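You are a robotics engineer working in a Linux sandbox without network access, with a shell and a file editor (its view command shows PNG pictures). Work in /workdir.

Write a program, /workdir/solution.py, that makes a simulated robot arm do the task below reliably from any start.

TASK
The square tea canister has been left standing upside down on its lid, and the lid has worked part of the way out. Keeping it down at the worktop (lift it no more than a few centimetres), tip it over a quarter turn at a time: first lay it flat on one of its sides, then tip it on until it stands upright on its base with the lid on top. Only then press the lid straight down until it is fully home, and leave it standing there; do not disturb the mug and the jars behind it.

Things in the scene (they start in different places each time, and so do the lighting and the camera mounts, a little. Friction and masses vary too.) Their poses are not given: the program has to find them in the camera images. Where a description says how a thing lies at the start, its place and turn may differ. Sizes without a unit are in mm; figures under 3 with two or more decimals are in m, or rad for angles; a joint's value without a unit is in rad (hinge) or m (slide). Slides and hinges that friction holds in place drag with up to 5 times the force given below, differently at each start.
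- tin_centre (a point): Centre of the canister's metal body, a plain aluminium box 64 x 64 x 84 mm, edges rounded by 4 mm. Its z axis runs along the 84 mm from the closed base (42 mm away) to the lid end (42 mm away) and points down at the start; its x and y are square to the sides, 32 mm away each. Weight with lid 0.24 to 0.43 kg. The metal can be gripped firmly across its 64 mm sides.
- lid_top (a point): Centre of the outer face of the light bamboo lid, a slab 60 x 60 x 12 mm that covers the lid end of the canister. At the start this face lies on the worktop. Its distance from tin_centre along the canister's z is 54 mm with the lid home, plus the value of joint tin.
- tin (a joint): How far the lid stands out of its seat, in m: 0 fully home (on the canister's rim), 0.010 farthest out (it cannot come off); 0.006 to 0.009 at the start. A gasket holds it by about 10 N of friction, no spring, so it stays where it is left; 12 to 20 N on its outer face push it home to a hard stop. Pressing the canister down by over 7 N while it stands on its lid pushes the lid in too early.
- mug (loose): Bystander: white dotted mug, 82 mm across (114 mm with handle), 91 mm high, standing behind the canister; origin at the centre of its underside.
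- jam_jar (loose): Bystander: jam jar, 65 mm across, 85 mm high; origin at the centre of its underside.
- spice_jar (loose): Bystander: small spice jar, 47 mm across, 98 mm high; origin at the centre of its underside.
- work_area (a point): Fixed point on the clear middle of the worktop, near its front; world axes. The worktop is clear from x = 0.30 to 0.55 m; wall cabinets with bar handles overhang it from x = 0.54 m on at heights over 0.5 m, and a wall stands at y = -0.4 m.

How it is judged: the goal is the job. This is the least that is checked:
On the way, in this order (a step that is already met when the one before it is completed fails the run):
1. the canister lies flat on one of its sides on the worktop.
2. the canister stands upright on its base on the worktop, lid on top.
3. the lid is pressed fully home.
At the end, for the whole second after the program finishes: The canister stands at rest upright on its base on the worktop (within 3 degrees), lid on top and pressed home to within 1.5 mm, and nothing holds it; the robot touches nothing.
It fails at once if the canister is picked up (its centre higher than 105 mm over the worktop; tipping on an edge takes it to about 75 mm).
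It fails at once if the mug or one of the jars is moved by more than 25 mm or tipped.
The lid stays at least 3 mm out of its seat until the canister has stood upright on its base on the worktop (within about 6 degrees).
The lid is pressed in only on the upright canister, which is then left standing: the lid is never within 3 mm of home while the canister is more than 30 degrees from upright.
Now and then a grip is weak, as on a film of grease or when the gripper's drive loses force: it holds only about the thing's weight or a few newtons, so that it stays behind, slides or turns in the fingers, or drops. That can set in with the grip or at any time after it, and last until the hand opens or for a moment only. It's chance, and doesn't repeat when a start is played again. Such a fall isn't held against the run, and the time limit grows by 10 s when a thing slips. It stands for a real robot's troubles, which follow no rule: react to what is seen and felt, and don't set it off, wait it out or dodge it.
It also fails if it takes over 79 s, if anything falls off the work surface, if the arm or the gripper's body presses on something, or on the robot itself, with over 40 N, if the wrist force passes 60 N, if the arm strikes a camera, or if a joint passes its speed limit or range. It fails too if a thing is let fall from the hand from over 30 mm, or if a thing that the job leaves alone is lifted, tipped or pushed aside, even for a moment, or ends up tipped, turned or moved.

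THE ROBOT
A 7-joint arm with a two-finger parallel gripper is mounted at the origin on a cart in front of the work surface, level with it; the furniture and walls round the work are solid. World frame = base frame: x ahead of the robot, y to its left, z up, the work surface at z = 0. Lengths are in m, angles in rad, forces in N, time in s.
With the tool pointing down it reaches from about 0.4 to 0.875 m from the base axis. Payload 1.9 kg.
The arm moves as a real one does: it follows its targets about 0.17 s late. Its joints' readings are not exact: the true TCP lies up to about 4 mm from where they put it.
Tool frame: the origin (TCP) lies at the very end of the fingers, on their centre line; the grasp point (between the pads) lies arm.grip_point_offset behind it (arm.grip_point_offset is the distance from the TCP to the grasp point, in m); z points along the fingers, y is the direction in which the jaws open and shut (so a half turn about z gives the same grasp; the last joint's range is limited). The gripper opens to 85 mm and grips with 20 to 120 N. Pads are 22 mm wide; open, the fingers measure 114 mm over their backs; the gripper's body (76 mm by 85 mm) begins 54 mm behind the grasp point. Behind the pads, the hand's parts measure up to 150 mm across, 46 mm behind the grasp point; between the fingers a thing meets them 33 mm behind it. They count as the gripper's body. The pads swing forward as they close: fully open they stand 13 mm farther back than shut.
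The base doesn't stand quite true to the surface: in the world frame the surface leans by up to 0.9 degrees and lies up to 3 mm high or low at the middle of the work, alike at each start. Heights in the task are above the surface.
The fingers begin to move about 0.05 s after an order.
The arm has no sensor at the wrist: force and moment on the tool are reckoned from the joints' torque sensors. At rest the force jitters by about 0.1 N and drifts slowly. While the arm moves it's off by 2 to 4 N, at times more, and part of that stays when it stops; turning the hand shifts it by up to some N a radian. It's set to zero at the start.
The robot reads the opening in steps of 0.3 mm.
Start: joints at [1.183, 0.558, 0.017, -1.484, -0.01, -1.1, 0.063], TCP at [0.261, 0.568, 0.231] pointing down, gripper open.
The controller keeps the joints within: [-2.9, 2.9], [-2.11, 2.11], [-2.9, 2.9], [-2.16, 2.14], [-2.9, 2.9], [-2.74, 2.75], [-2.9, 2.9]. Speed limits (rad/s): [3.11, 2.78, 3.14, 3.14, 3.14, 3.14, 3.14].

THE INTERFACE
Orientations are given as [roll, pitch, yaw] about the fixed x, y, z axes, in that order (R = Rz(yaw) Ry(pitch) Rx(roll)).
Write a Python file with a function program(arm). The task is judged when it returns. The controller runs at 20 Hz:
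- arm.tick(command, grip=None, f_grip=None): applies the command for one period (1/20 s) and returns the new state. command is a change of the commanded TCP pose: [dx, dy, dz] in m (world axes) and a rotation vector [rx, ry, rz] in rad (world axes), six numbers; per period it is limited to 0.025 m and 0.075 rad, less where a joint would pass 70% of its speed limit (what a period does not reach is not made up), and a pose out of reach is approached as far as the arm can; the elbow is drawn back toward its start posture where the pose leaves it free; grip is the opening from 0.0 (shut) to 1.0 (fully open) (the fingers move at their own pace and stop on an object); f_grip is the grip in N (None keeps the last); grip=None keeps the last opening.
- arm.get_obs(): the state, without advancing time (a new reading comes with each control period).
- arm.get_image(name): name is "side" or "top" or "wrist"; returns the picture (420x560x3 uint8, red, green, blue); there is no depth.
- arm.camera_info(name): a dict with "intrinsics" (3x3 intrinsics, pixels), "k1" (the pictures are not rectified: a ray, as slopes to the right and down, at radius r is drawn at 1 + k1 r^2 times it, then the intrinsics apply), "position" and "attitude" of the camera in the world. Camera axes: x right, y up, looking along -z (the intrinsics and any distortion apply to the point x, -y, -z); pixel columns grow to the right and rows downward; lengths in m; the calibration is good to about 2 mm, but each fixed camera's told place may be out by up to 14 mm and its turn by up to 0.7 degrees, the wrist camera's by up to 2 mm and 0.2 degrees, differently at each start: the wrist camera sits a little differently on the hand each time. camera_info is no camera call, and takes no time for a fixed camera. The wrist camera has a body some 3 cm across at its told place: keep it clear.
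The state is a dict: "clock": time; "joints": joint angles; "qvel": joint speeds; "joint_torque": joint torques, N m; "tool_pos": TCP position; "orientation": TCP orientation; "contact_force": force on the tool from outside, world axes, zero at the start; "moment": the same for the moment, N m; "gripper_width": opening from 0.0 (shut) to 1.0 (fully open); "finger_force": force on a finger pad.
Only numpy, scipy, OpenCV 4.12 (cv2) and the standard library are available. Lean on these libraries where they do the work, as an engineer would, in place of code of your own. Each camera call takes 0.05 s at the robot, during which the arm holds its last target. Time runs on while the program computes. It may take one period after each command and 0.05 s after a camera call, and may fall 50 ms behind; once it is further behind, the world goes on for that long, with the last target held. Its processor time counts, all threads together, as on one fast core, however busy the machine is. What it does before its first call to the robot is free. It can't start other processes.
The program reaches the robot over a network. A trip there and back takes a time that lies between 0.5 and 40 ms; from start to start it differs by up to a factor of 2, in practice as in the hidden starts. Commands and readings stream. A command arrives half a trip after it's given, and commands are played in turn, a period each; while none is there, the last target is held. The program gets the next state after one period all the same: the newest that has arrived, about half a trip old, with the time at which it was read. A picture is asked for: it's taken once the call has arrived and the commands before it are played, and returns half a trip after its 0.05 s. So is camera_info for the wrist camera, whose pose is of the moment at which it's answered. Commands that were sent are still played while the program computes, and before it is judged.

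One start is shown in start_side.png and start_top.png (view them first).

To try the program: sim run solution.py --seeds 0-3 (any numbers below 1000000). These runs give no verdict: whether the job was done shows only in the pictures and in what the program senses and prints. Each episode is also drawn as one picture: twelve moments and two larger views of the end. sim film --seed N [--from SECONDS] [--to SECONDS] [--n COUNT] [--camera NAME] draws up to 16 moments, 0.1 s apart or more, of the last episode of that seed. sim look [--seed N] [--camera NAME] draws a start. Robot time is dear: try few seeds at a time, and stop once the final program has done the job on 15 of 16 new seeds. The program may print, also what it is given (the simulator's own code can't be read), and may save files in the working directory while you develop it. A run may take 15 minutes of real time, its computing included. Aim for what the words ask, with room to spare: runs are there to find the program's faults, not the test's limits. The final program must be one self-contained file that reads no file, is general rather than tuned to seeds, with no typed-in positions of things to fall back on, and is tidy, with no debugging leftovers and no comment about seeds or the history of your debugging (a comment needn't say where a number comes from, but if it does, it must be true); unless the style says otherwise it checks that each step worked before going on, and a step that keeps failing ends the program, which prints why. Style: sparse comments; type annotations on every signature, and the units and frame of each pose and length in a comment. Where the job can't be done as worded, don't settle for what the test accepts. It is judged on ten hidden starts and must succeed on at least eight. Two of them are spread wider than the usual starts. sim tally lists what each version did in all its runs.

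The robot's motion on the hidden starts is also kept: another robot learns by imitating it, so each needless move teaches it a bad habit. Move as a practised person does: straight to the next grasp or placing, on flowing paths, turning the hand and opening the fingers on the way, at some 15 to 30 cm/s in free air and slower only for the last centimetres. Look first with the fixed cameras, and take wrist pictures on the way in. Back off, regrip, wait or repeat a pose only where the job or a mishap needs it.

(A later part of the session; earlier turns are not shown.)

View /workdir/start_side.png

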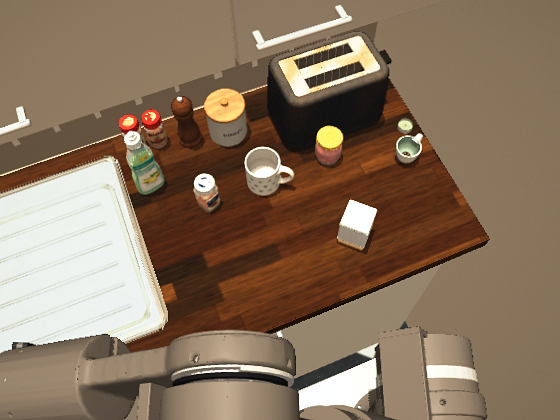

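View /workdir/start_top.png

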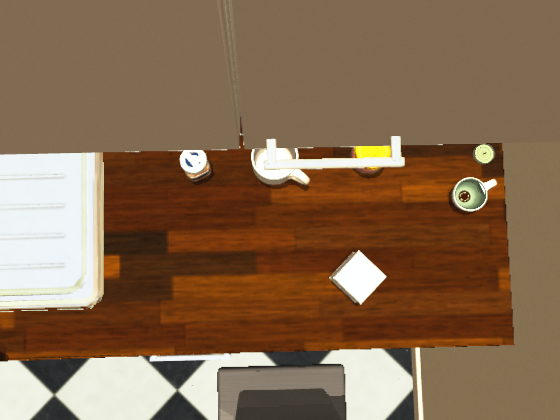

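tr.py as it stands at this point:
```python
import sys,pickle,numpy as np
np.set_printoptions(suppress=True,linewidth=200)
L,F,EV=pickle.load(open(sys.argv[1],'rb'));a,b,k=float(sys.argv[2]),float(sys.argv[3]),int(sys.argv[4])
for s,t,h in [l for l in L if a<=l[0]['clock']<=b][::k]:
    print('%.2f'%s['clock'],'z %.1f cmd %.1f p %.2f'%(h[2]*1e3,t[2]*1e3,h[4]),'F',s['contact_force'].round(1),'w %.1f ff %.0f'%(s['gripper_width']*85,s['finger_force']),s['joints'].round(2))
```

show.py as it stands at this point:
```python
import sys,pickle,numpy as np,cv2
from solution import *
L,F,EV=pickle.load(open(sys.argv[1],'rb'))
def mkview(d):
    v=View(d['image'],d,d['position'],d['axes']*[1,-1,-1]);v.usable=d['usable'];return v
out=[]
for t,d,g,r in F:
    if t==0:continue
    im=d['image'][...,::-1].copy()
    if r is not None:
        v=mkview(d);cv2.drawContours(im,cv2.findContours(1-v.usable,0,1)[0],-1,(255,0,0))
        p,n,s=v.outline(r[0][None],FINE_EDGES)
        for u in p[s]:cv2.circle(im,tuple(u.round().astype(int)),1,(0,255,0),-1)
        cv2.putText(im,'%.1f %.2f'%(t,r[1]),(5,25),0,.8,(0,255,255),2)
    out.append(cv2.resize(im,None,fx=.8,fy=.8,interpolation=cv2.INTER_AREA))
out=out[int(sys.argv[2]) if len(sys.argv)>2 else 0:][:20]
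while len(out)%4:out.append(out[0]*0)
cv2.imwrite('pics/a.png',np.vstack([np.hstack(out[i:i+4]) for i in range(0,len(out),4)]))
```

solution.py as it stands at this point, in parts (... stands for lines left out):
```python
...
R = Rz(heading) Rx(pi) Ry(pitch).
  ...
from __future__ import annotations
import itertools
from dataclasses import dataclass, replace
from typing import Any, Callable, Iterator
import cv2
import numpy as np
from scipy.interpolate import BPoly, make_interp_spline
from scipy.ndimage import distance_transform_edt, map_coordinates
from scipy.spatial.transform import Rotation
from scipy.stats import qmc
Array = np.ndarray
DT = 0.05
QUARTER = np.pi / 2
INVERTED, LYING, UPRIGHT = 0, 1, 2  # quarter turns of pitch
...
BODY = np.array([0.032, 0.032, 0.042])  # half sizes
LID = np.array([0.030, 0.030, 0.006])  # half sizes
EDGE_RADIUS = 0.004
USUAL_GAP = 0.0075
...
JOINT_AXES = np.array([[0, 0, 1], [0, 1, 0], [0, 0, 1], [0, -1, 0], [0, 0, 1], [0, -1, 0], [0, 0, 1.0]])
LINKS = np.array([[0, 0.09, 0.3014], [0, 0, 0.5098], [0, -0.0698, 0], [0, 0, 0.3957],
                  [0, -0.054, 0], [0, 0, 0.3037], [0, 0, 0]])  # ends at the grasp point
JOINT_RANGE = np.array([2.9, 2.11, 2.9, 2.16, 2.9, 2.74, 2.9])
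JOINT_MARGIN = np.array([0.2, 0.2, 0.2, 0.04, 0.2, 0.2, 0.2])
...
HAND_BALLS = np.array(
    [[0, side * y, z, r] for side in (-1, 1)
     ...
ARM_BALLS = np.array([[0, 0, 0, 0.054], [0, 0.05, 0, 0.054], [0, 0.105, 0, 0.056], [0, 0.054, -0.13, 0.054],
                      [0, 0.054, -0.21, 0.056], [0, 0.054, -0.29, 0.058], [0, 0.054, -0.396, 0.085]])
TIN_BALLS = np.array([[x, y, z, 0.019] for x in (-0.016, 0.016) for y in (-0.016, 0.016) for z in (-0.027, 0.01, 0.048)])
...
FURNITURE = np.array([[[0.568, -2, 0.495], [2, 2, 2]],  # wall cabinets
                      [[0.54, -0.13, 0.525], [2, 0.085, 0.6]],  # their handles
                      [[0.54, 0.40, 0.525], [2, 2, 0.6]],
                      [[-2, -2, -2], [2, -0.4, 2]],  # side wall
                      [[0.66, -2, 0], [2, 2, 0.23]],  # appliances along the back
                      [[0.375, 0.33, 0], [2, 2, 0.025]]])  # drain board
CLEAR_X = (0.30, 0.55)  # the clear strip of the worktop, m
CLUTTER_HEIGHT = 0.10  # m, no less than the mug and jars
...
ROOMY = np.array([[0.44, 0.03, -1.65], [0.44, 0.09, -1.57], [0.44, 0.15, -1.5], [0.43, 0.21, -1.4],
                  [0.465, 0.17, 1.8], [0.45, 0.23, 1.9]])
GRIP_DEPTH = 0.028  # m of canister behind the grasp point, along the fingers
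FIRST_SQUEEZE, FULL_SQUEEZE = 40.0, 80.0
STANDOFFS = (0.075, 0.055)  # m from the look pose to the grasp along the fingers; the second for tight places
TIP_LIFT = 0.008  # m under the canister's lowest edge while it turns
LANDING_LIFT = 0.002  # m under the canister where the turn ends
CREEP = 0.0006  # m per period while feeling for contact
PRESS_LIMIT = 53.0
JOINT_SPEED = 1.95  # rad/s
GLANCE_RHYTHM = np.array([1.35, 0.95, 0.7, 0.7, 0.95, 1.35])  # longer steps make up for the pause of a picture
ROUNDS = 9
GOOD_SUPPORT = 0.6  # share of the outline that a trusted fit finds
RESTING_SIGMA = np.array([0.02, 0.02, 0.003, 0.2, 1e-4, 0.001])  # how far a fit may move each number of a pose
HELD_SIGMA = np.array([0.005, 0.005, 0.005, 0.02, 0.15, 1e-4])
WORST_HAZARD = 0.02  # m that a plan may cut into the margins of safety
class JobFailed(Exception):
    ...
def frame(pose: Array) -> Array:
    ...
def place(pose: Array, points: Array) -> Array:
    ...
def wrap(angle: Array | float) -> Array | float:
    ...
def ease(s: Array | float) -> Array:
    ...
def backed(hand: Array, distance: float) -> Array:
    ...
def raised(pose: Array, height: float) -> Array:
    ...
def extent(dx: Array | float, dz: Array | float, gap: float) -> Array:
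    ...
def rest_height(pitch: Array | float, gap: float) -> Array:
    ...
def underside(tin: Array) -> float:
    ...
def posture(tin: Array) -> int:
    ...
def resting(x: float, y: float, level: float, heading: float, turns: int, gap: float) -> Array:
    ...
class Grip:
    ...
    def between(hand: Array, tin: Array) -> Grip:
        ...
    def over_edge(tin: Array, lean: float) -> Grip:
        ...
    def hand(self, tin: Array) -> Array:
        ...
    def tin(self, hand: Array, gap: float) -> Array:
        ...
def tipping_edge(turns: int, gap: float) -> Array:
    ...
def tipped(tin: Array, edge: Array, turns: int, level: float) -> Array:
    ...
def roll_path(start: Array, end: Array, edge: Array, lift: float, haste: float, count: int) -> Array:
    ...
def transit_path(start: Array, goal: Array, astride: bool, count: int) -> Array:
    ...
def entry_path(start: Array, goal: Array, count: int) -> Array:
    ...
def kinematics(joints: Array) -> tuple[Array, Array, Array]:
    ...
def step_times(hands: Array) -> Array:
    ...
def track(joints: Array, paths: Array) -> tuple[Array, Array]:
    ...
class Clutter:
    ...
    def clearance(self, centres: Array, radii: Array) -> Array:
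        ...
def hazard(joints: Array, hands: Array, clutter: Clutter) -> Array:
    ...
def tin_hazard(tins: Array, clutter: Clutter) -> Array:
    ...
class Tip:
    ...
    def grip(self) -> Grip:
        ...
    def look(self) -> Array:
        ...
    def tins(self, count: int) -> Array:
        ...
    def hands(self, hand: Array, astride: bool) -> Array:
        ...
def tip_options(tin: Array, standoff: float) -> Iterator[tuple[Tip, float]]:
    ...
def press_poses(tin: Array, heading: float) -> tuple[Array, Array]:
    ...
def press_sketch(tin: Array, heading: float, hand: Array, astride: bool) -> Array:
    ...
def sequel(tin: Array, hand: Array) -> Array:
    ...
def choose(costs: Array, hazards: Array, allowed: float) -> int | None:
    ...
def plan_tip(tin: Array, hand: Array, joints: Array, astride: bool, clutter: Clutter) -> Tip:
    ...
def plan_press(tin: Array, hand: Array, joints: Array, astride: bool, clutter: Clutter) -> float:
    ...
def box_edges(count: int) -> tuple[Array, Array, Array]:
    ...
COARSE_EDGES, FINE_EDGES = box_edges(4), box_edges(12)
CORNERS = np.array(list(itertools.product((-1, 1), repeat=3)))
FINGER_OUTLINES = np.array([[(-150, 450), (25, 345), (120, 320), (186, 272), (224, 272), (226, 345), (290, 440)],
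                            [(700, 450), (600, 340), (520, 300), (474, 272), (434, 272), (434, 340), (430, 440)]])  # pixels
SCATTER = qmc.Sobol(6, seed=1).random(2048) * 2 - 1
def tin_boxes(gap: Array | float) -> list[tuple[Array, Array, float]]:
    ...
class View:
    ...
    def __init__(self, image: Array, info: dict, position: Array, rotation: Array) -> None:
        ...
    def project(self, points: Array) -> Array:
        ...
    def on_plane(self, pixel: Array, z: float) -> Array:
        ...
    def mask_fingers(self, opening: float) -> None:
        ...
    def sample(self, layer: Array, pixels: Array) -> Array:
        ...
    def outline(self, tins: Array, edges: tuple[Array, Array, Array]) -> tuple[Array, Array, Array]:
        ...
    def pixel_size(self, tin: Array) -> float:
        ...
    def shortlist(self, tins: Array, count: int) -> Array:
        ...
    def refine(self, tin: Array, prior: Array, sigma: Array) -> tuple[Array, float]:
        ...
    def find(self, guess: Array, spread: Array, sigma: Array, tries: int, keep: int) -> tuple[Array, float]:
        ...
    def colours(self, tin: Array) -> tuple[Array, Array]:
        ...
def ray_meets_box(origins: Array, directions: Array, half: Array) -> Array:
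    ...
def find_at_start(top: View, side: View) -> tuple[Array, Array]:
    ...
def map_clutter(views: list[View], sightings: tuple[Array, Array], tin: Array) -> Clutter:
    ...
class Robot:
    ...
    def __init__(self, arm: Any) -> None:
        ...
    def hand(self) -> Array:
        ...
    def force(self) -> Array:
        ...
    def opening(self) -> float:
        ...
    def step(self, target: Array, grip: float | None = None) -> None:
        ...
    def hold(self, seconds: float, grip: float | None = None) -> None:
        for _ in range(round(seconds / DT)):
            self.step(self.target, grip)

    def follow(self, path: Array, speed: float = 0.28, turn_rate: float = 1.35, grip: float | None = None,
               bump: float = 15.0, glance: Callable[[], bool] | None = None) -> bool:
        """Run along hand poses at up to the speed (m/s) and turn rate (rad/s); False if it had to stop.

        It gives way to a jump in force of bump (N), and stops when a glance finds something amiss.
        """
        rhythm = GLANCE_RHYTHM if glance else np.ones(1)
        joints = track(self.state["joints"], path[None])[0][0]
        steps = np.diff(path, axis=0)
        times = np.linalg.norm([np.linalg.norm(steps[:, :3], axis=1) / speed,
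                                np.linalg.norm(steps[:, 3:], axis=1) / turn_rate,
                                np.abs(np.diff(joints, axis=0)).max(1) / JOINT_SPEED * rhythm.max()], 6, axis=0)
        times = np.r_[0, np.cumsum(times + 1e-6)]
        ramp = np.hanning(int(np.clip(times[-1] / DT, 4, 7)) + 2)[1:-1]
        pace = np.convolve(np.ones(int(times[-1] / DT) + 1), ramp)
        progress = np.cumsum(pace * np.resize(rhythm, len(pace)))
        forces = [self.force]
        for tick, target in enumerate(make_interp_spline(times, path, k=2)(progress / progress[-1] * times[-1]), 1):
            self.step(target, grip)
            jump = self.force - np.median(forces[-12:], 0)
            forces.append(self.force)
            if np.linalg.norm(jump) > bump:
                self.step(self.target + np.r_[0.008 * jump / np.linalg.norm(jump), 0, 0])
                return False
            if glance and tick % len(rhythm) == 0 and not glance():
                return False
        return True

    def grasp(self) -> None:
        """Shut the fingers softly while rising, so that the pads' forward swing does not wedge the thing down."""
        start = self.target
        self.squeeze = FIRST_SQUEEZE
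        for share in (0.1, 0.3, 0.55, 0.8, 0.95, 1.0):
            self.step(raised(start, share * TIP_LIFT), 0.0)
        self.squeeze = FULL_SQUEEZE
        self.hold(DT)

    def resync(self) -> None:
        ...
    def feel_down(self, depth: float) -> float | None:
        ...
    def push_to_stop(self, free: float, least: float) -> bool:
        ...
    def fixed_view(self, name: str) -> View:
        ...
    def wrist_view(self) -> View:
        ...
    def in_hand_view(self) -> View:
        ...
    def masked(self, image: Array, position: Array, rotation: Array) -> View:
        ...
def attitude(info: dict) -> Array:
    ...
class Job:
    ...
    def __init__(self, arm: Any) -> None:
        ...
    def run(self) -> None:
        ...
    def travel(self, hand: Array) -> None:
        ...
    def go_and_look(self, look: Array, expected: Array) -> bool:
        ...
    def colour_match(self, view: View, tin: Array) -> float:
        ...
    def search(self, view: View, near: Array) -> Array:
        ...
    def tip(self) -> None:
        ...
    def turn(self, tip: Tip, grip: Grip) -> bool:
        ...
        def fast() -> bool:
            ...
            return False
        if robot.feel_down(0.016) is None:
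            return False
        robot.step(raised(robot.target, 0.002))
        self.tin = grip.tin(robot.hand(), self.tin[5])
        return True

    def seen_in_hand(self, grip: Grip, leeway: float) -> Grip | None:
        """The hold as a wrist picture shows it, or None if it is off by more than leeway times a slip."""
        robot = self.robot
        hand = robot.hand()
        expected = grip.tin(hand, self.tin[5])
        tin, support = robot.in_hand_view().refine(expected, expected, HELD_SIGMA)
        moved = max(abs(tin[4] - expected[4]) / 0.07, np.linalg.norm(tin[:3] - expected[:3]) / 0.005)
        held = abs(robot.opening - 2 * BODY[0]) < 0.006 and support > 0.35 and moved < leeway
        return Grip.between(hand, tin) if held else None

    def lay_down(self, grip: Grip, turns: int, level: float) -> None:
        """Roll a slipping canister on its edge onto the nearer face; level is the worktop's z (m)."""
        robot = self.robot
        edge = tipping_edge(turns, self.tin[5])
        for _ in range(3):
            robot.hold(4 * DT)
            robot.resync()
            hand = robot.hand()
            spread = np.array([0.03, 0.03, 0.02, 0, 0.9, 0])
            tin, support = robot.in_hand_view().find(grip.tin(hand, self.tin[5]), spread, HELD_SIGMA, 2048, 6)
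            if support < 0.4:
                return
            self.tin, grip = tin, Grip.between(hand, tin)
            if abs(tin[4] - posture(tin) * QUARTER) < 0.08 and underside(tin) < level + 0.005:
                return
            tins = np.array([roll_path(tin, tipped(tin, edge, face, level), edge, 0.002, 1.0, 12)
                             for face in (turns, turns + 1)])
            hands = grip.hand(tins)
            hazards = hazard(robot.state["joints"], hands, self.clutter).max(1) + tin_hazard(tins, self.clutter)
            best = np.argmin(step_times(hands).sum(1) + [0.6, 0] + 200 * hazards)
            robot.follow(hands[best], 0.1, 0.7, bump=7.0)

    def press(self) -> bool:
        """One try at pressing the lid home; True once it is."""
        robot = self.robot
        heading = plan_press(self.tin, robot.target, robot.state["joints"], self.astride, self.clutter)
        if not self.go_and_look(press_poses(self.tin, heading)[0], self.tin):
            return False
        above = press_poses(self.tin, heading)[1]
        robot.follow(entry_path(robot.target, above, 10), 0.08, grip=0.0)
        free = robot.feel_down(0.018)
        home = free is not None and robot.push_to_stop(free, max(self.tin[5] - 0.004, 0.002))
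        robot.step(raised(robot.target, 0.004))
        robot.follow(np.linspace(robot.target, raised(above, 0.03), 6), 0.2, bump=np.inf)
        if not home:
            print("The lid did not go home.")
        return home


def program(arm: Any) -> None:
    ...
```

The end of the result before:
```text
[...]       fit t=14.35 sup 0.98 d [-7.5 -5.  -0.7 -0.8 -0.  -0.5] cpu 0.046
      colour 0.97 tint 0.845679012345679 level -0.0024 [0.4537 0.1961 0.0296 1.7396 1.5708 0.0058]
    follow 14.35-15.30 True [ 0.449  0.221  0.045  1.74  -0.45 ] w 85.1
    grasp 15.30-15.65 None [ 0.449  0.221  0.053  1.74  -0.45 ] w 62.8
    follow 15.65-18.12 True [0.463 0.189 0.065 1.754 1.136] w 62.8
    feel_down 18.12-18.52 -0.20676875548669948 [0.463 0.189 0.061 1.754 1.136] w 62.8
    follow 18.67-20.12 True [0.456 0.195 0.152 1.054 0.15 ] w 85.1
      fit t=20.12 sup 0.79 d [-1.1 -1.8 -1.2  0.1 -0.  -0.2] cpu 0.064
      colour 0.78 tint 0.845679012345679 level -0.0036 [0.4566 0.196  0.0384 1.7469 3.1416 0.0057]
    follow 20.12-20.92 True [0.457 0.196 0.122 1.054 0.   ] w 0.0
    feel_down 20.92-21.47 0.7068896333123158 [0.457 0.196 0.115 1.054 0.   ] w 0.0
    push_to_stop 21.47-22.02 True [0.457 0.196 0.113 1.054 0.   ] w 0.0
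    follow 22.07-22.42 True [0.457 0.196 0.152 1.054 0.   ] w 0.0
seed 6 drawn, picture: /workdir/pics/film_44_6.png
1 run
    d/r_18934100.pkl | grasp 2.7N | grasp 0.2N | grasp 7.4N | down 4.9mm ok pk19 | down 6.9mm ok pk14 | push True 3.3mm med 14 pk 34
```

```bash
cd /workdir; python3 tr.py d/r_18904885.pkl 4.2 5.2 1 | cut -c1-70;grep fit o5.txt; echo; python3 tr.py d/r_18934100.pkl 4.5 7.3 1 | cut -c1-70; echo;  python3 tr.py d/r_18934100.pkl 10.3 13.1 1 | cut -c1-70; python3 show.py d/r_18934100.pkl 3; sim film --seed 5 --from 4.2 --to 5.09 --n 9 --camera wrist
```

View /workdir/pics/a.png

```text
4.22 z 99.7 cmd 94.8 p -0.06 F [-0.8 -1.7 -4.1] w 62.8 ff 96 [ 0.55  0
4.27 z 99.4 cmd 93.5 p -0.03 F [-0.7 -0.4 -2.9] w 62.8 ff 96 [ 0.5   0
4.32 z 98.6 cmd 92.5 p 0.00 F [-0.9 -0.8 -3.2] w 62.8 ff 96 [ 0.46  0.
4.37 z 97.4 cmd 91.3 p 0.04 F [-1.  -0.8 -2.1] w 62.8 ff 96 [ 0.41  0.
4.42 z 96.2 cmd 89.6 p 0.08 F [ 0.1 -1.2 -1.5] w 62.8 ff 96 [ 0.36  0.
4.47 z 95.3 cmd 87.0 p 0.11 F [-1.5  0.7  1.4] w 63.9 ff 0 [ 0.31  0.5
4.58 z 93.7 cmd 83.9 p 0.20 F [-0.  -2.7 -0.5] w 63.9 ff 2 [ 0.18  0.5
4.63 z 92.4 cmd 81.6 p 0.23 F [ 0.8 -2.  -0.1] w 63.9 ff 2 [ 0.14  0.5
4.68 z 90.6 cmd 79.7 p 0.26 F [ 1.1 -1.9  0.3] w 63.9 ff 1 [ 0.09  0.5
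4.73 z 88.2 cmd 77.7 p 0.30 F [ 1.1 -2.   0. ] w 63.9 ff 1 [ 0.05  0.5
4.78 z 85.4 cmd 74.9 p 0.34 F [ 0.8 -2.8  0.2] w 63.9 ff 0 [-0.    0.5
4.83 z 83.0 cmd 70.6 p 0.37 F [-0.3 -2.2  0.8] w 63.9 ff 0 [-0.05  0.5
4.94 z 77.4 cmd 70.6 p 0.46 F [-0.7 -2.4  2. ] w 63.9 ff 0 [-0.14  0.6
4.99 z 74.7 cmd 70.6 p 0.50 F [-3.  -5.8 36.7] w 63.9 ff 18 [-0.18  0.
5.04 z 73.5 cmd 70.6 p 0.53 F [-1.3 -9.6 64.4] w 63.9 ff 32 [-0.2   0.
      fit t=1.72 sup 0.98 d [ 2.2 -7.8 -2.4  1.8 -0.  -0.1] cpu 0.092
      fit t=3.01 sup 0.99 d [-0.7  2.1 -3.3 -0.6 -2.   0. ] cpu 0.020
      fit t=3.37 sup 1.00 d [-0.   0.  -0.1 -0.6 -0.1  0. ] cpu 0.016
      fit t=3.73 sup 1.00 d [-0.1 -0.1 -0.1 -0.5 -0.1  0. ] cpu 0.016
      fit t=4.10 sup 1.00 d [ 0.  -0.2 -0.2 -0.4 -0.1  0. ] cpu 0.024
      fit t=4.47 sup 1.00 d [ 0.2 -0.3 -3.  -0.3 -0.5  0. ] cpu 0.024
      fit t=4.83 sup 0.51 d [ -0.4  13.1   3.   -0.  -29.4  -0. ] cpu 0.024

4.53 z 106.6 cmd 104.7 p -0.29 F [-0.4 -0.9 -3.9] w 62.8 ff 92 [ 0.55 
4.58 z 106.5 cmd 104.3 p -0.25 F [-1.3 -1.8 -3.3] w 62.8 ff 92 [ 0.53 
4.63 z 106.6 cmd 103.5 p -0.22 F [-1.3 -0.4 -4.1] w 62.8 ff 92 [ 0.52 
4.75 z 105.6 cmd 102.4 p -0.13 F [-1.8 -0.7 -4. ] w 62.8 ff 92 [ 0.47 
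4.80 z 105.9 cmd 101.5 p -0.10 F [-1.4 -0.3 -3.3] w 63.9 ff 4 [ 0.45  
4.85 z 105.5 cmd 100.8 p -0.06 F [0.2 0.8 0.4] w 63.9 ff 0 [ 0.42  0.5
4.90 z 104.6 cmd 100.0 p -0.03 F [-0.6 -0.6  1.2] w 63.9 ff 1 [ 0.39  
4.95 z 103.9 cmd 98.8 p 0.00 F [ 0.1 -2.3  8.7] w 62.0 ff 87 [ 0.36  0
5.00 z 103.3 cmd 106.7 p 0.04 F [-1.5 -1.9  5.3] w 62.0 ff 86 [ 0.32  
5.05 z 102.7 cmd 106.7 p 0.07 F [ 0.1 -0.6  0.5] w 62.0 ff 87 [ 0.29  
5.10 z 103.1 cmd 106.7 p 0.09 F [-1.1 -0.5 -4.4] w 62.0 ff 88 [ 0.26  
5.15 z 104.8 cmd 106.7 p 0.11 F [-1.5 -0.1 -4.9] w 62.0 ff 88 [ 0.24  
5.20 z 106.5 cmd 106.7 p 0.12 F [-1.6 -0.5 -4. ] w 62.0 ff 88 [ 0.22  
5.43 z 107.9 cmd 106.6 p 0.13 F [-2.3  0.  -3.1] w 62.0 ff 88 [ 0.22  
5.48 z 107.9 cmd 107.1 p 0.13 F [-2.3 -0.3 -2.7] w 62.0 ff 88 [ 0.22  
5.53 z 107.9 cmd 108.1 p 0.13 F [-2.2  0.3 -2.9] w 62.0 ff 88 [ 0.22  
5.58 z 108.0 cmd 109.6 p 0.13 F [-1.2 -1.4 -3.5] w 62.0 ff 88 [ 0.23  
5.63 z 108.2 cmd 111.0 p 0.12 F [ 0.6 -0.6 -3.5] w 62.0 ff 88 [ 0.24  
5.68 z 108.6 cmd 111.9 p 0.11 F [-0.4 -1.2 -3.7] w 62.0 ff 88 [ 0.26  
5.73 z 109.7 cmd 112.4 p 0.09 F [-1.2 -0.3 -3.7] w 62.0 ff 88 [ 0.29  
5.78 z 110.9 cmd 112.7 p 0.07 F [-3.1 -1.1 -4.3] w 62.0 ff 88 [ 0.32  
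5.83 z 111.8 cmd 112.9 p 0.04 F [-1.6 -2.  -3.6] w 62.0 ff 88 [ 0.35  
5.88 z 112.5 cmd 113.0 p 0.02 F [ 0.  -0.4 -4. ] w 62.0 ff 88 [ 0.39  
5.93 z 112.7 cmd 113.0 p -0.02 F [-1.4 -1.8 -3.8] w 62.0 ff 88 [ 0.43 
5.98 z 112.8 cmd 112.9 p -0.05 F [-2.  -0.5 -4.4] w 62.0 ff 88 [ 0.47 
6.03 z 112.8 cmd 112.6 p -0.08 F [-1.1  0.7 -4.2] w 62.0 ff 88 [ 0.5  
6.08 z 112.7 cmd 112.2 p -0.11 F [-1.  -0.9 -2.1] w 62.0 ff 88 [ 0.54 
6.13 z 112.5 cmd 111.7 p -0.14 F [-1.  -0.8 -2.7] w 62.0 ff 88 [ 0.57 
6.18 z 112.3 cmd 111.1 p -0.18 F [-1.3 -1.7 -4.8] w 62.0 ff 88 [ 0.6  
6.23 z 111.9 cmd 110.4 p -0.21 F [-1.5 -0.3 -3.6] w 62.0 ff 88 [ 0.63 
6.28 z 111.5 cmd 109.5 p -0.24 F [-2.3 -0.3 -3.2] w 62.0 ff 88 [ 0.65 
6.33 z 110.9 cmd 108.6 p -0.28 F [-1.3 -0.8 -4.4] w 62.0 ff 88 [ 0.68 
6.38 z 110.2 cmd 107.5 p -0.31 F [-2.4 -1.4 -3.9] w 62.0 ff 88 [ 0.7  
6.43 z 109.4 cmd 106.3 p -0.34 F [-2.8 -2.3 -3.5] w 62.0 ff 88 [ 0.72 
6.48 z 108.5 cmd 105.0 p -0.37 F [-2.1 -1.6 -4.6] w 62.0 ff 88 [ 0.74 
6.53 z 107.5 cmd 103.7 p -0.41 F [-3.7 -2.3 -5.1] w 62.0 ff 88 [ 0.75 
6.58 z 106.4 cmd 102.4 p -0.44 F [-1.  -1.2 -4.4] w 62.0 ff 88 [ 0.77 
6.63 z 105.1 cmd 101.4 p -0.47 F [-2.6 -1.9 -4.8] w 62.0 ff 88 [ 0.79 
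6.68 z 103.6 cmd 100.8 p -0.50 F [-1.4 -1.7 -4.8] w 62.0 ff 88 [ 0.8  
6.73 z 101.9 cmd 100.5 p -0.53 F [-0.5 -0.5 -3.7] w 62.0 ff 88 [ 0.81 
6.78 z 100.2 cmd 100.5 p -0.56 F [-1.7 -0.  -4.2] w 62.0 ff 88 [ 0.82 
6.83 z 98.8 cmd 100.5 p -0.57 F [-1.5 -0.6 -5.8] w 62.0 ff 88 [ 0.83  
6.88 z 98.3 cmd 100.5 p -0.58 F [-2. -1. -5.] w 62.0 ff 88 [ 0.83  0.8
6.93 z 98.8 cmd 100.5 p -0.59 F [-1.5 -0.9 -4.8] w 62.0 ff 88 [ 0.83  
6.98 z 99.7 cmd 100.5 p -0.60 F [-1.6 -1.  -5.3] w 62.0 ff 88 [ 0.83  
7.10 z 101.6 cmd 100.5 p -0.60 F [-3.4 -1.  -4.9] w 62.0 ff 88 [ 0.84 
7.15 z 102.1 cmd 100.5 p -0.60 F [-3.2 -1.  -1.3] w 65.7 ff 0 [ 0.84  
7.20 z 102.4 cmd 102.0 p -0.60 F [-3.3 -1.5 -0.9] w 72.5 ff 0 [ 0.84  
7.25 z 102.4 cmd 107.4 p -0.60 F [-3.1 -1.2 -0.9] w 79.1 ff 0 [ 0.84  
7.30 z 102.8 cmd 116.8 p -0.60 F [-3.1 -1.  -1. ] w 84.6 ff 0 [ 0.84  

10.38 z 98.5 cmd 92.8 p 0.18 F [-3.1  0.1 -2.7] w 62.6 ff 96 [ 0.22  0
10.43 z 97.6 cmd 90.9 p 0.21 F [-3.1  0.7 -1.6] w 62.6 ff 96 [ 0.17  0
10.47 z 97.4 cmd 89.4 p 0.24 F [-1.9  2.1 -2. ] w 62.6 ff 96 [ 0.13  0
10.53 z 97.0 cmd 87.8 p 0.27 F [-3.1  1.3  1.8] w 63.9 ff 0 [ 0.08  0.
10.57 z 96.1 cmd 85.4 p 0.31 F [-2.8  1.   2.5] w 63.9 ff 0 [ 0.04  0.
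10.62 z 94.6 cmd 81.8 p 0.34 F [-3.6  1.6  2.8] w 63.9 ff 0 [-0.01  0.
10.74 z 89.1 cmd 81.8 p 0.43 F [-3.8  1.1  2.8] w 63.9 ff 0 [-0.12  0.
10.79 z 86.2 cmd 81.8 p 0.46 F [-2.9  0.5  2.1] w 63.9 ff 0 [-0.15  0.
10.84 z 84.0 cmd 81.8 p 0.48 F [-1.4  0.2  2.2] w 63.9 ff 0 [-0.18  0.
10.89 z 82.9 cmd 81.8 p 0.49 F [-2.5  0.   1.5] w 63.9 ff 0 [-0.19  0.
11.08 z 83.2 cmd 83.0 p 0.51 F [-2.1 -1.4  1.4] w 63.9 ff 0 [-0.19  0.
11.13 z 83.0 cmd 83.1 p 0.51 F [-2.2 -1.5  1.2] w 63.9 ff 0 [-0.19  0.
11.18 z 82.9 cmd 83.2 p 0.51 F [-1.4 -1.5  1.4] w 63.9 ff 0 [-0.19  0.
11.23 z 83.1 cmd 82.7 p 0.52 F [-1.6 -1.6  1.9] w 63.9 ff 0 [-0.19  0.
11.28 z 83.3 cmd 81.3 p 0.52 F [-1.5 -0.3  2.1] w 63.9 ff 0 [-0.19  0.
11.33 z 83.3 cmd 79.7 p 0.53 F [-2.4 -0.6  2.3] w 63.9 ff 0 [-0.2   0.
11.38 z 82.9 cmd 77.9 p 0.55 F [-2.9 -0.1  1.9] w 63.9 ff 0 [-0.21  0.
11.43 z 82.1 cmd 76.0 p 0.57 F [-2.4  0.9  2.7] w 63.9 ff 0 [-0.23  0.
11.48 z 80.7 cmd 74.1 p 0.59 F [-2.1  1.   2.6] w 63.9 ff 0 [-0.26  0.
11.53 z 78.9 cmd 72.0 p 0.62 F [-1.9  0.9  2.7] w 63.9 ff 0 [-0.28  0.
11.58 z 76.8 cmd 70.5 p 0.65 F [-2.1  0.4  2. ] w 63.9 ff 0 [-0.31  0.
11.63 z 75.2 cmd 69.3 p 0.68 F [-2.5  5.2 24.6] w 63.9 ff 11 [-0.34  0
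11.68 z 74.7 cmd 77.1 p 0.72 F [-3.2  7.2 40.8] w 63.9 ff 19 [-0.37  0
11.73 z 74.4 cmd 77.1 p 0.75 F [-3.8 11.8 49.5] w 63.9 ff 23 [-0.39  0
11.78 z 74.6 cmd 77.1 p 0.78 F [-3.3 10.4 42.4] w 63.9 ff 20 [-0.41  0
11.83 z 75.0 cmd 77.1 p 0.79 F [-3.9  7.9 30.6] w 63.9 ff 14 [-0.42  0
11.88 z 75.6 cmd 77.1 p 0.79 F [-5.   3.3 14.6] w 63.9 ff 7 [-0.42  0.
12.05 z 76.5 cmd 76.5 p 0.80 F [-3.6  1.5  2. ] w 63.9 ff 0 [-0.42  0.
12.10 z 76.5 cmd 68.6 p 0.80 F [-4.6 -0.3  1.3] w 63.9 ff 0 [-0.42  0.
12.15 z 77.1 cmd 68.6 p 0.80 F [-4.5  0.7  1.6] w 63.9 ff 0 [-0.42  0.
12.20 z 76.6 cmd 68.6 p 0.80 F [-4.6 -1.   7.9] w 63.9 ff 3 [-0.42  0.
12.25 z 75.7 cmd 68.6 p 0.80 F [-5.3 -0.7  2.5] w 63.9 ff 0 [-0.43  0.
12.30 z 74.1 cmd 68.6 p 0.80 F [-3.1  0.   3. ] w 63.9 ff 0 [-0.43  0.
12.50 z 70.9 cmd 75.1 p 0.80 F [-1.4  0.5  4.9] w 63.9 ff 0 [-0.43  0.
12.55 z 70.6 cmd 77.1 p 0.80 F [-0.7  0.2  5. ] w 63.9 ff 0 [-0.43  0.
12.60 z 70.5 cmd 76.4 p 0.80 F [-0.7  0.2  4.6] w 63.9 ff 0 [-0.42  0.
12.65 z 70.4 cmd 74.7 p 0.80 F [-0.3  0.2  2.8] w 63.9 ff 0 [-0.42  0.
12.70 z 71.1 cmd 73.2 p 0.80 F [-0.4 -0.5  2.4] w 63.9 ff 0 [-0.42  0.
12.75 z 71.5 cmd 71.9 p 0.82 F [0.  0.5 2.6] w 63.9 ff 1 [-0.43  0.77 
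12.80 z 70.4 cmd 71.1 p 0.84 F [-1.4  1.8  5.1] w 63.9 ff 2 [-0.44  0.
12.85 z 68.5 cmd 70.9 p 0.86 F [-2.1  2.6  5.3] w 63.9 ff 2 [-0.46  0.
12.90 z 66.4 cmd 70.9 p 0.88 F [-1.9  2.9  5.6] w 63.9 ff 2 [-0.47  0.
12.95 z 64.6 cmd 70.9 p 0.90 F [-1.9  0.2  2.8] w 67.5 ff 0 [-0.48  0.
13.00 z 63.6 cmd 71.1 p 0.91 F [-2.7  1.   2.5] w 74.3 ff 0 [-0.49  0.
13.05 z 63.7 cmd 72.1 p 0.92 F [-2.4 -0.1  0.8] w 80.9 ff 0 [-0.49  0.
13.10 z 64.7 cmd 74.4 p 0.92 F [-3.  -0.5  1.6] w 84.8 ff 0 [-0.49  0.
picture: /workdir/pics/part_0_5.png
```

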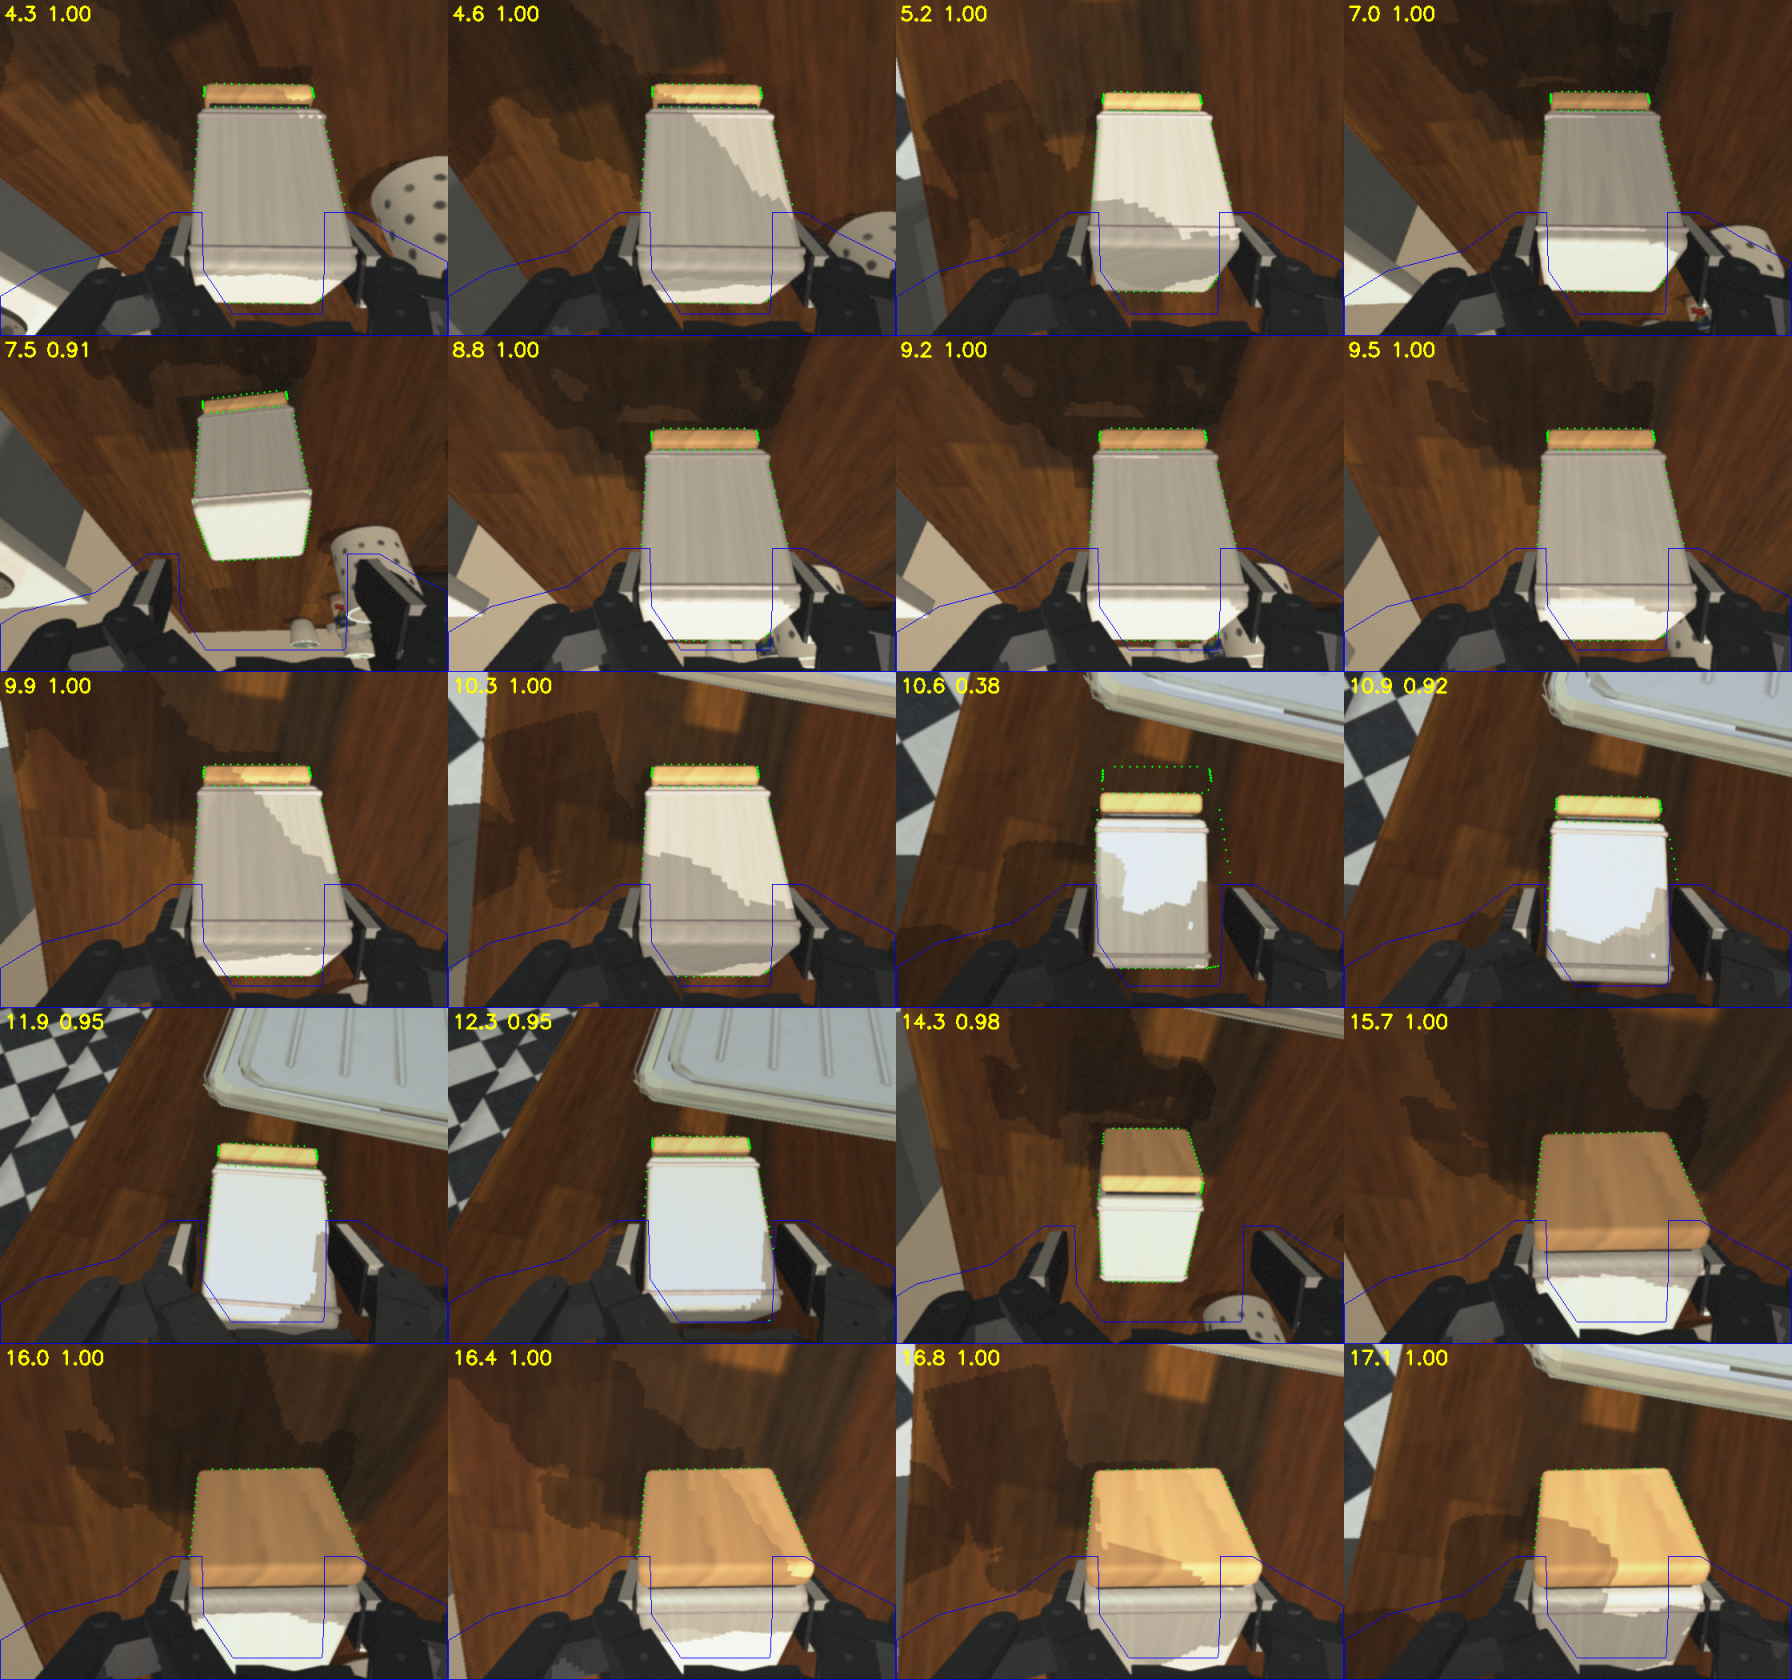

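```bash
cd /workdir; python3 - <<'E'
s=open('solution.py').read()
a=s.index('        forces = [self.force]\n');b=s.index('    def grasp(')
s=s[:a]+'''        forces, opening, glanced = [self.force], self.opening, 0
        for tick, target in enumerate(make_interp_spline(times, path, k=2)(progress / progress[-1] * times[-1]), 1):
            self.step(target, grip)
            jump = self.force - np.median(forces[-10:], 0)
            forces.append(self.force)
            if np.linalg.norm(jump) > bump:
                self.recoil(0.006 * jump / np.linalg.norm(jump))
                return False
            if glance is None:
                continue
            amiss = self.state["finger_force"] < FIRST_SQUEEZE / 2 or abs(self.opening - opening) > 0.002
            lighter = jump[2] > 3.0 and tick > glanced + 2
            if not amiss and (lighter or tick % len(rhythm) == 0):
                amiss, glanced = not glance(), tick
            if amiss:
                self.recoil(np.array([0, 0, 0.003]))
                return False
        return True

    def recoil(self, offset: Array) -> None:
        """Call off the motion that is still under way, and give way by the offset (m) from the measured pose."""
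        change = self.hand() + np.r_[offset, 0, 0] - self.target
        limits = np.array([0.014, 0.014, 0.014, 0.03, 0.05])
        self.step(self.target + np.clip(change, -limits, limits))

'''+s[b:]
s=s.replace("It gives way to a jump in force of bump (N), and stops when a glance finds something amiss.","It gives way to a jump in force of bump (N). With a thing in the hand, a glance says whether that\n        is still in place; it is taken in a steady rhythm and whenever the load seems to lighten.")
a=s.index('    def lay_down(');b=s.index('    def press(')
s=s[:a]+'''    def find_slipped(self, expected: Array, turns: int, level: float) -> Array | None:
        """The canister's pose between the fingers, or fallen flat on a worktop at world z = level (m)."""
        view = self.robot.in_hand_view()
        tin, _ = view.find(expected, np.array([0.03, 0.03, 0.025, 0, 0.9, 0]), HELD_SIGMA, 2048, 5)
        fits = [view.refine(tin, tin, HELD_SIGMA)]
        for face in (turns, turns + 1):
            guess = tipped(expected, tipping_edge(turns, tin[5]), face, level)
            flat, support = view.find(guess, np.array([0.045, 0.045, 0, 0.2, 0, 0]), RESTING_SIGMA, 512, 2)
            fits.append((flat, support + 0.02))
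        tin, support = max(fits, key=lambda fit: fit[1])
        return tin if support > 0.45 else None

    def lay_down(self, grip: Grip, turns: int, level: float) -> None:
        """Roll a slipping canister on its edge onto the nearer face; level is the worktop's z (m)."""
        robot = self.robot
        edge = tipping_edge(turns, self.tin[5])
        for _ in range(3):
            robot.hold(4 * DT)
            robot.resync()
            hand = robot.hand()
            self.tin = grip.tin(hand, self.tin[5])
            tin = self.find_slipped(self.tin, turns, level)
            if tin is None:
                return
            self.tin, grip = tin, Grip.between(hand, tin)
            if not self.gripping():
                return
            if abs(tin[4] - posture(tin) * QUARTER) < 0.08 and underside(tin) < level + 0.006:
                if underside(tin) > level + 0.002:
                    robot.feel_down(0.007)
                return
            tins = np.array([roll_path(tin, tipped(tin, edge, face, level), edge, 0.002, 1.0, 12)
                             for face in (turns, turns + 1)])
            hands = grip.hand(tins)
            hazards = hazard(robot.state["joints"], hands, self.clutter).max(1) + tin_hazard(tins, self.clutter)
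            best = np.argmin(step_times(hands).sum(1) + [0.8, 0] + 200 * hazards)
            robot.follow(hands[best], 0.06, 0.6, bump=6.0)

'''+s[b:]
s=s.replace("held = abs(robot.opening - 2 * BODY[0]) < 0.006 and","held = self.gripping() and")
s=s.replace('''    def seen_in_hand(''','''    def gripping(self) -> bool:
        return abs(self.robot.opening - 2 * BODY[0]) < 0.005

    def seen_in_hand(''')
open('solution.py','w').write(s)
E
cat > clr.py <<'E'
import sys,pickle,numpy as np
from solution import *
for f in sys.argv[1:]:
    L,F,EV=pickle.load(open(f,'rb'));T=np.array([l[0]['clock'] for l in L]);H=np.array([l[2] for l in L]);Fz=np.array([l[0]['contact_force'][2] for l in L])
    for i,e in enumerate(EV):
        if e[0]=='grasp' and i+2<len(EV) and EV[i+1][3]:
            k=np.argmax(T>=e[2]-1e-6);fit=[x for x in F if abs(x[0]-e[2])<1e-6][0][3][0];g=Grip.between(H[k],fit)
            ks=np.where((T>=e[2])&(T<=EV[i+2][2]))[0];u=np.array([underside(g.tin(H[j],fit[5])) for j in ks]);u0=underside(g.tin(H[k-2],fit[5]))
            jz=[Fz[j]-np.median(Fz[max(k,j-10):j]) for j in ks[1:] if T[j]<EV[i+1][2]]
            print(((u-u0)*1e3).round().astype(int)[::2].tolist(),'jump %.1f'%max(jz))
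E
python3 clr.py d/r_18466143.pkl d/r_18466996.pkl d/r_18466983.pkl d/r_18467258.pkl d/r_18834176.pkl d/r_18934100.pkl
```

```text
[1, 5, 7, 8, 9, 9, 10, 12, 11, 10, 11, 11, 10, 10, 11, 12, 10, 9, 8, 6, 7, 6, 2, 3, 4, 6, 6, 4, 3, 1, 0, -2, -3, -4, -5, -6] jump 2.4
[1, 6, 7, 8, 10, 10, 10, 14, 13, 11, 13, 13, 12, 15, 16, 14, 11, 11, 11, 7, 7, 8, 8, 8, 7, 5, 3, 2, 0, -1, -2] jump 2.9
[1, 6, 7, 10, 11, 11, 11, 10, 10, 11, 11, 13, 14, 12, 13, 14, 11, 13, 14, 11, 12, 12, 7, 7, 6, 5, 4, 2, 1, 0, 0, -1] jump 1.5
[2, 6, 6, 6, 7, 8, 10, 10, 10, 10, 8, 9, 10, 7, 9, 10, 9, 12, 12, 7, 7, 7, 6, 5, 3, 1, -1, -2, -2] jump 1.5
[1, 5, 6, 8, 10, 10, 10, 13, 12, 11, 12, 12, 11, 12, 14, 14, 10, 10, 10, 6, 6, 6, 6, 8, 7, 5, 3, 1, 0, -1, -2, -4, -5, -6] jump 1.3
[1, 6, 6, 8, 10, 10, 10, 14, 13, 11, 13, 13, 12, 15, 15, 14, 11, 11, 11, 7, 7, 7, 8, 8, 7, 5, 3, 2, 0, -1, -2] jump 1.8
[1, 5, 6, 8, 9, 9, 9, 12, 11, 10, 11, 11, 12, 13, 12, 11, 8, 9, 9, 6, 6, 6, 5, 6, 7, 5, 3, 1, 0, -1, -3, -4] jump 2.6
[1, 6, 6, 8, 10, 10, 10, 13, 12, 11, 12, 12, 11, 14, 14, 13, 9, 10, 10, 6, 6, 7, 8, 7, 5, 3, 2, 1, -1, -2] jump 2.5
[2, 7, 7, 8, 8, 8, 9, 9, 11, 12, 11, 11, 10, 9, 10, 9, 8, 9, 7, 4, 3, 2, 5, 4, 1] jump 1.5
[1, 5, 6, 6, 4, 3, 3, 4, 3, 3, 3, 3, 4, 5, 5, 4, 2, 2, 0, -3, -4, -4, -2, -2, -3] jump 2.7
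```

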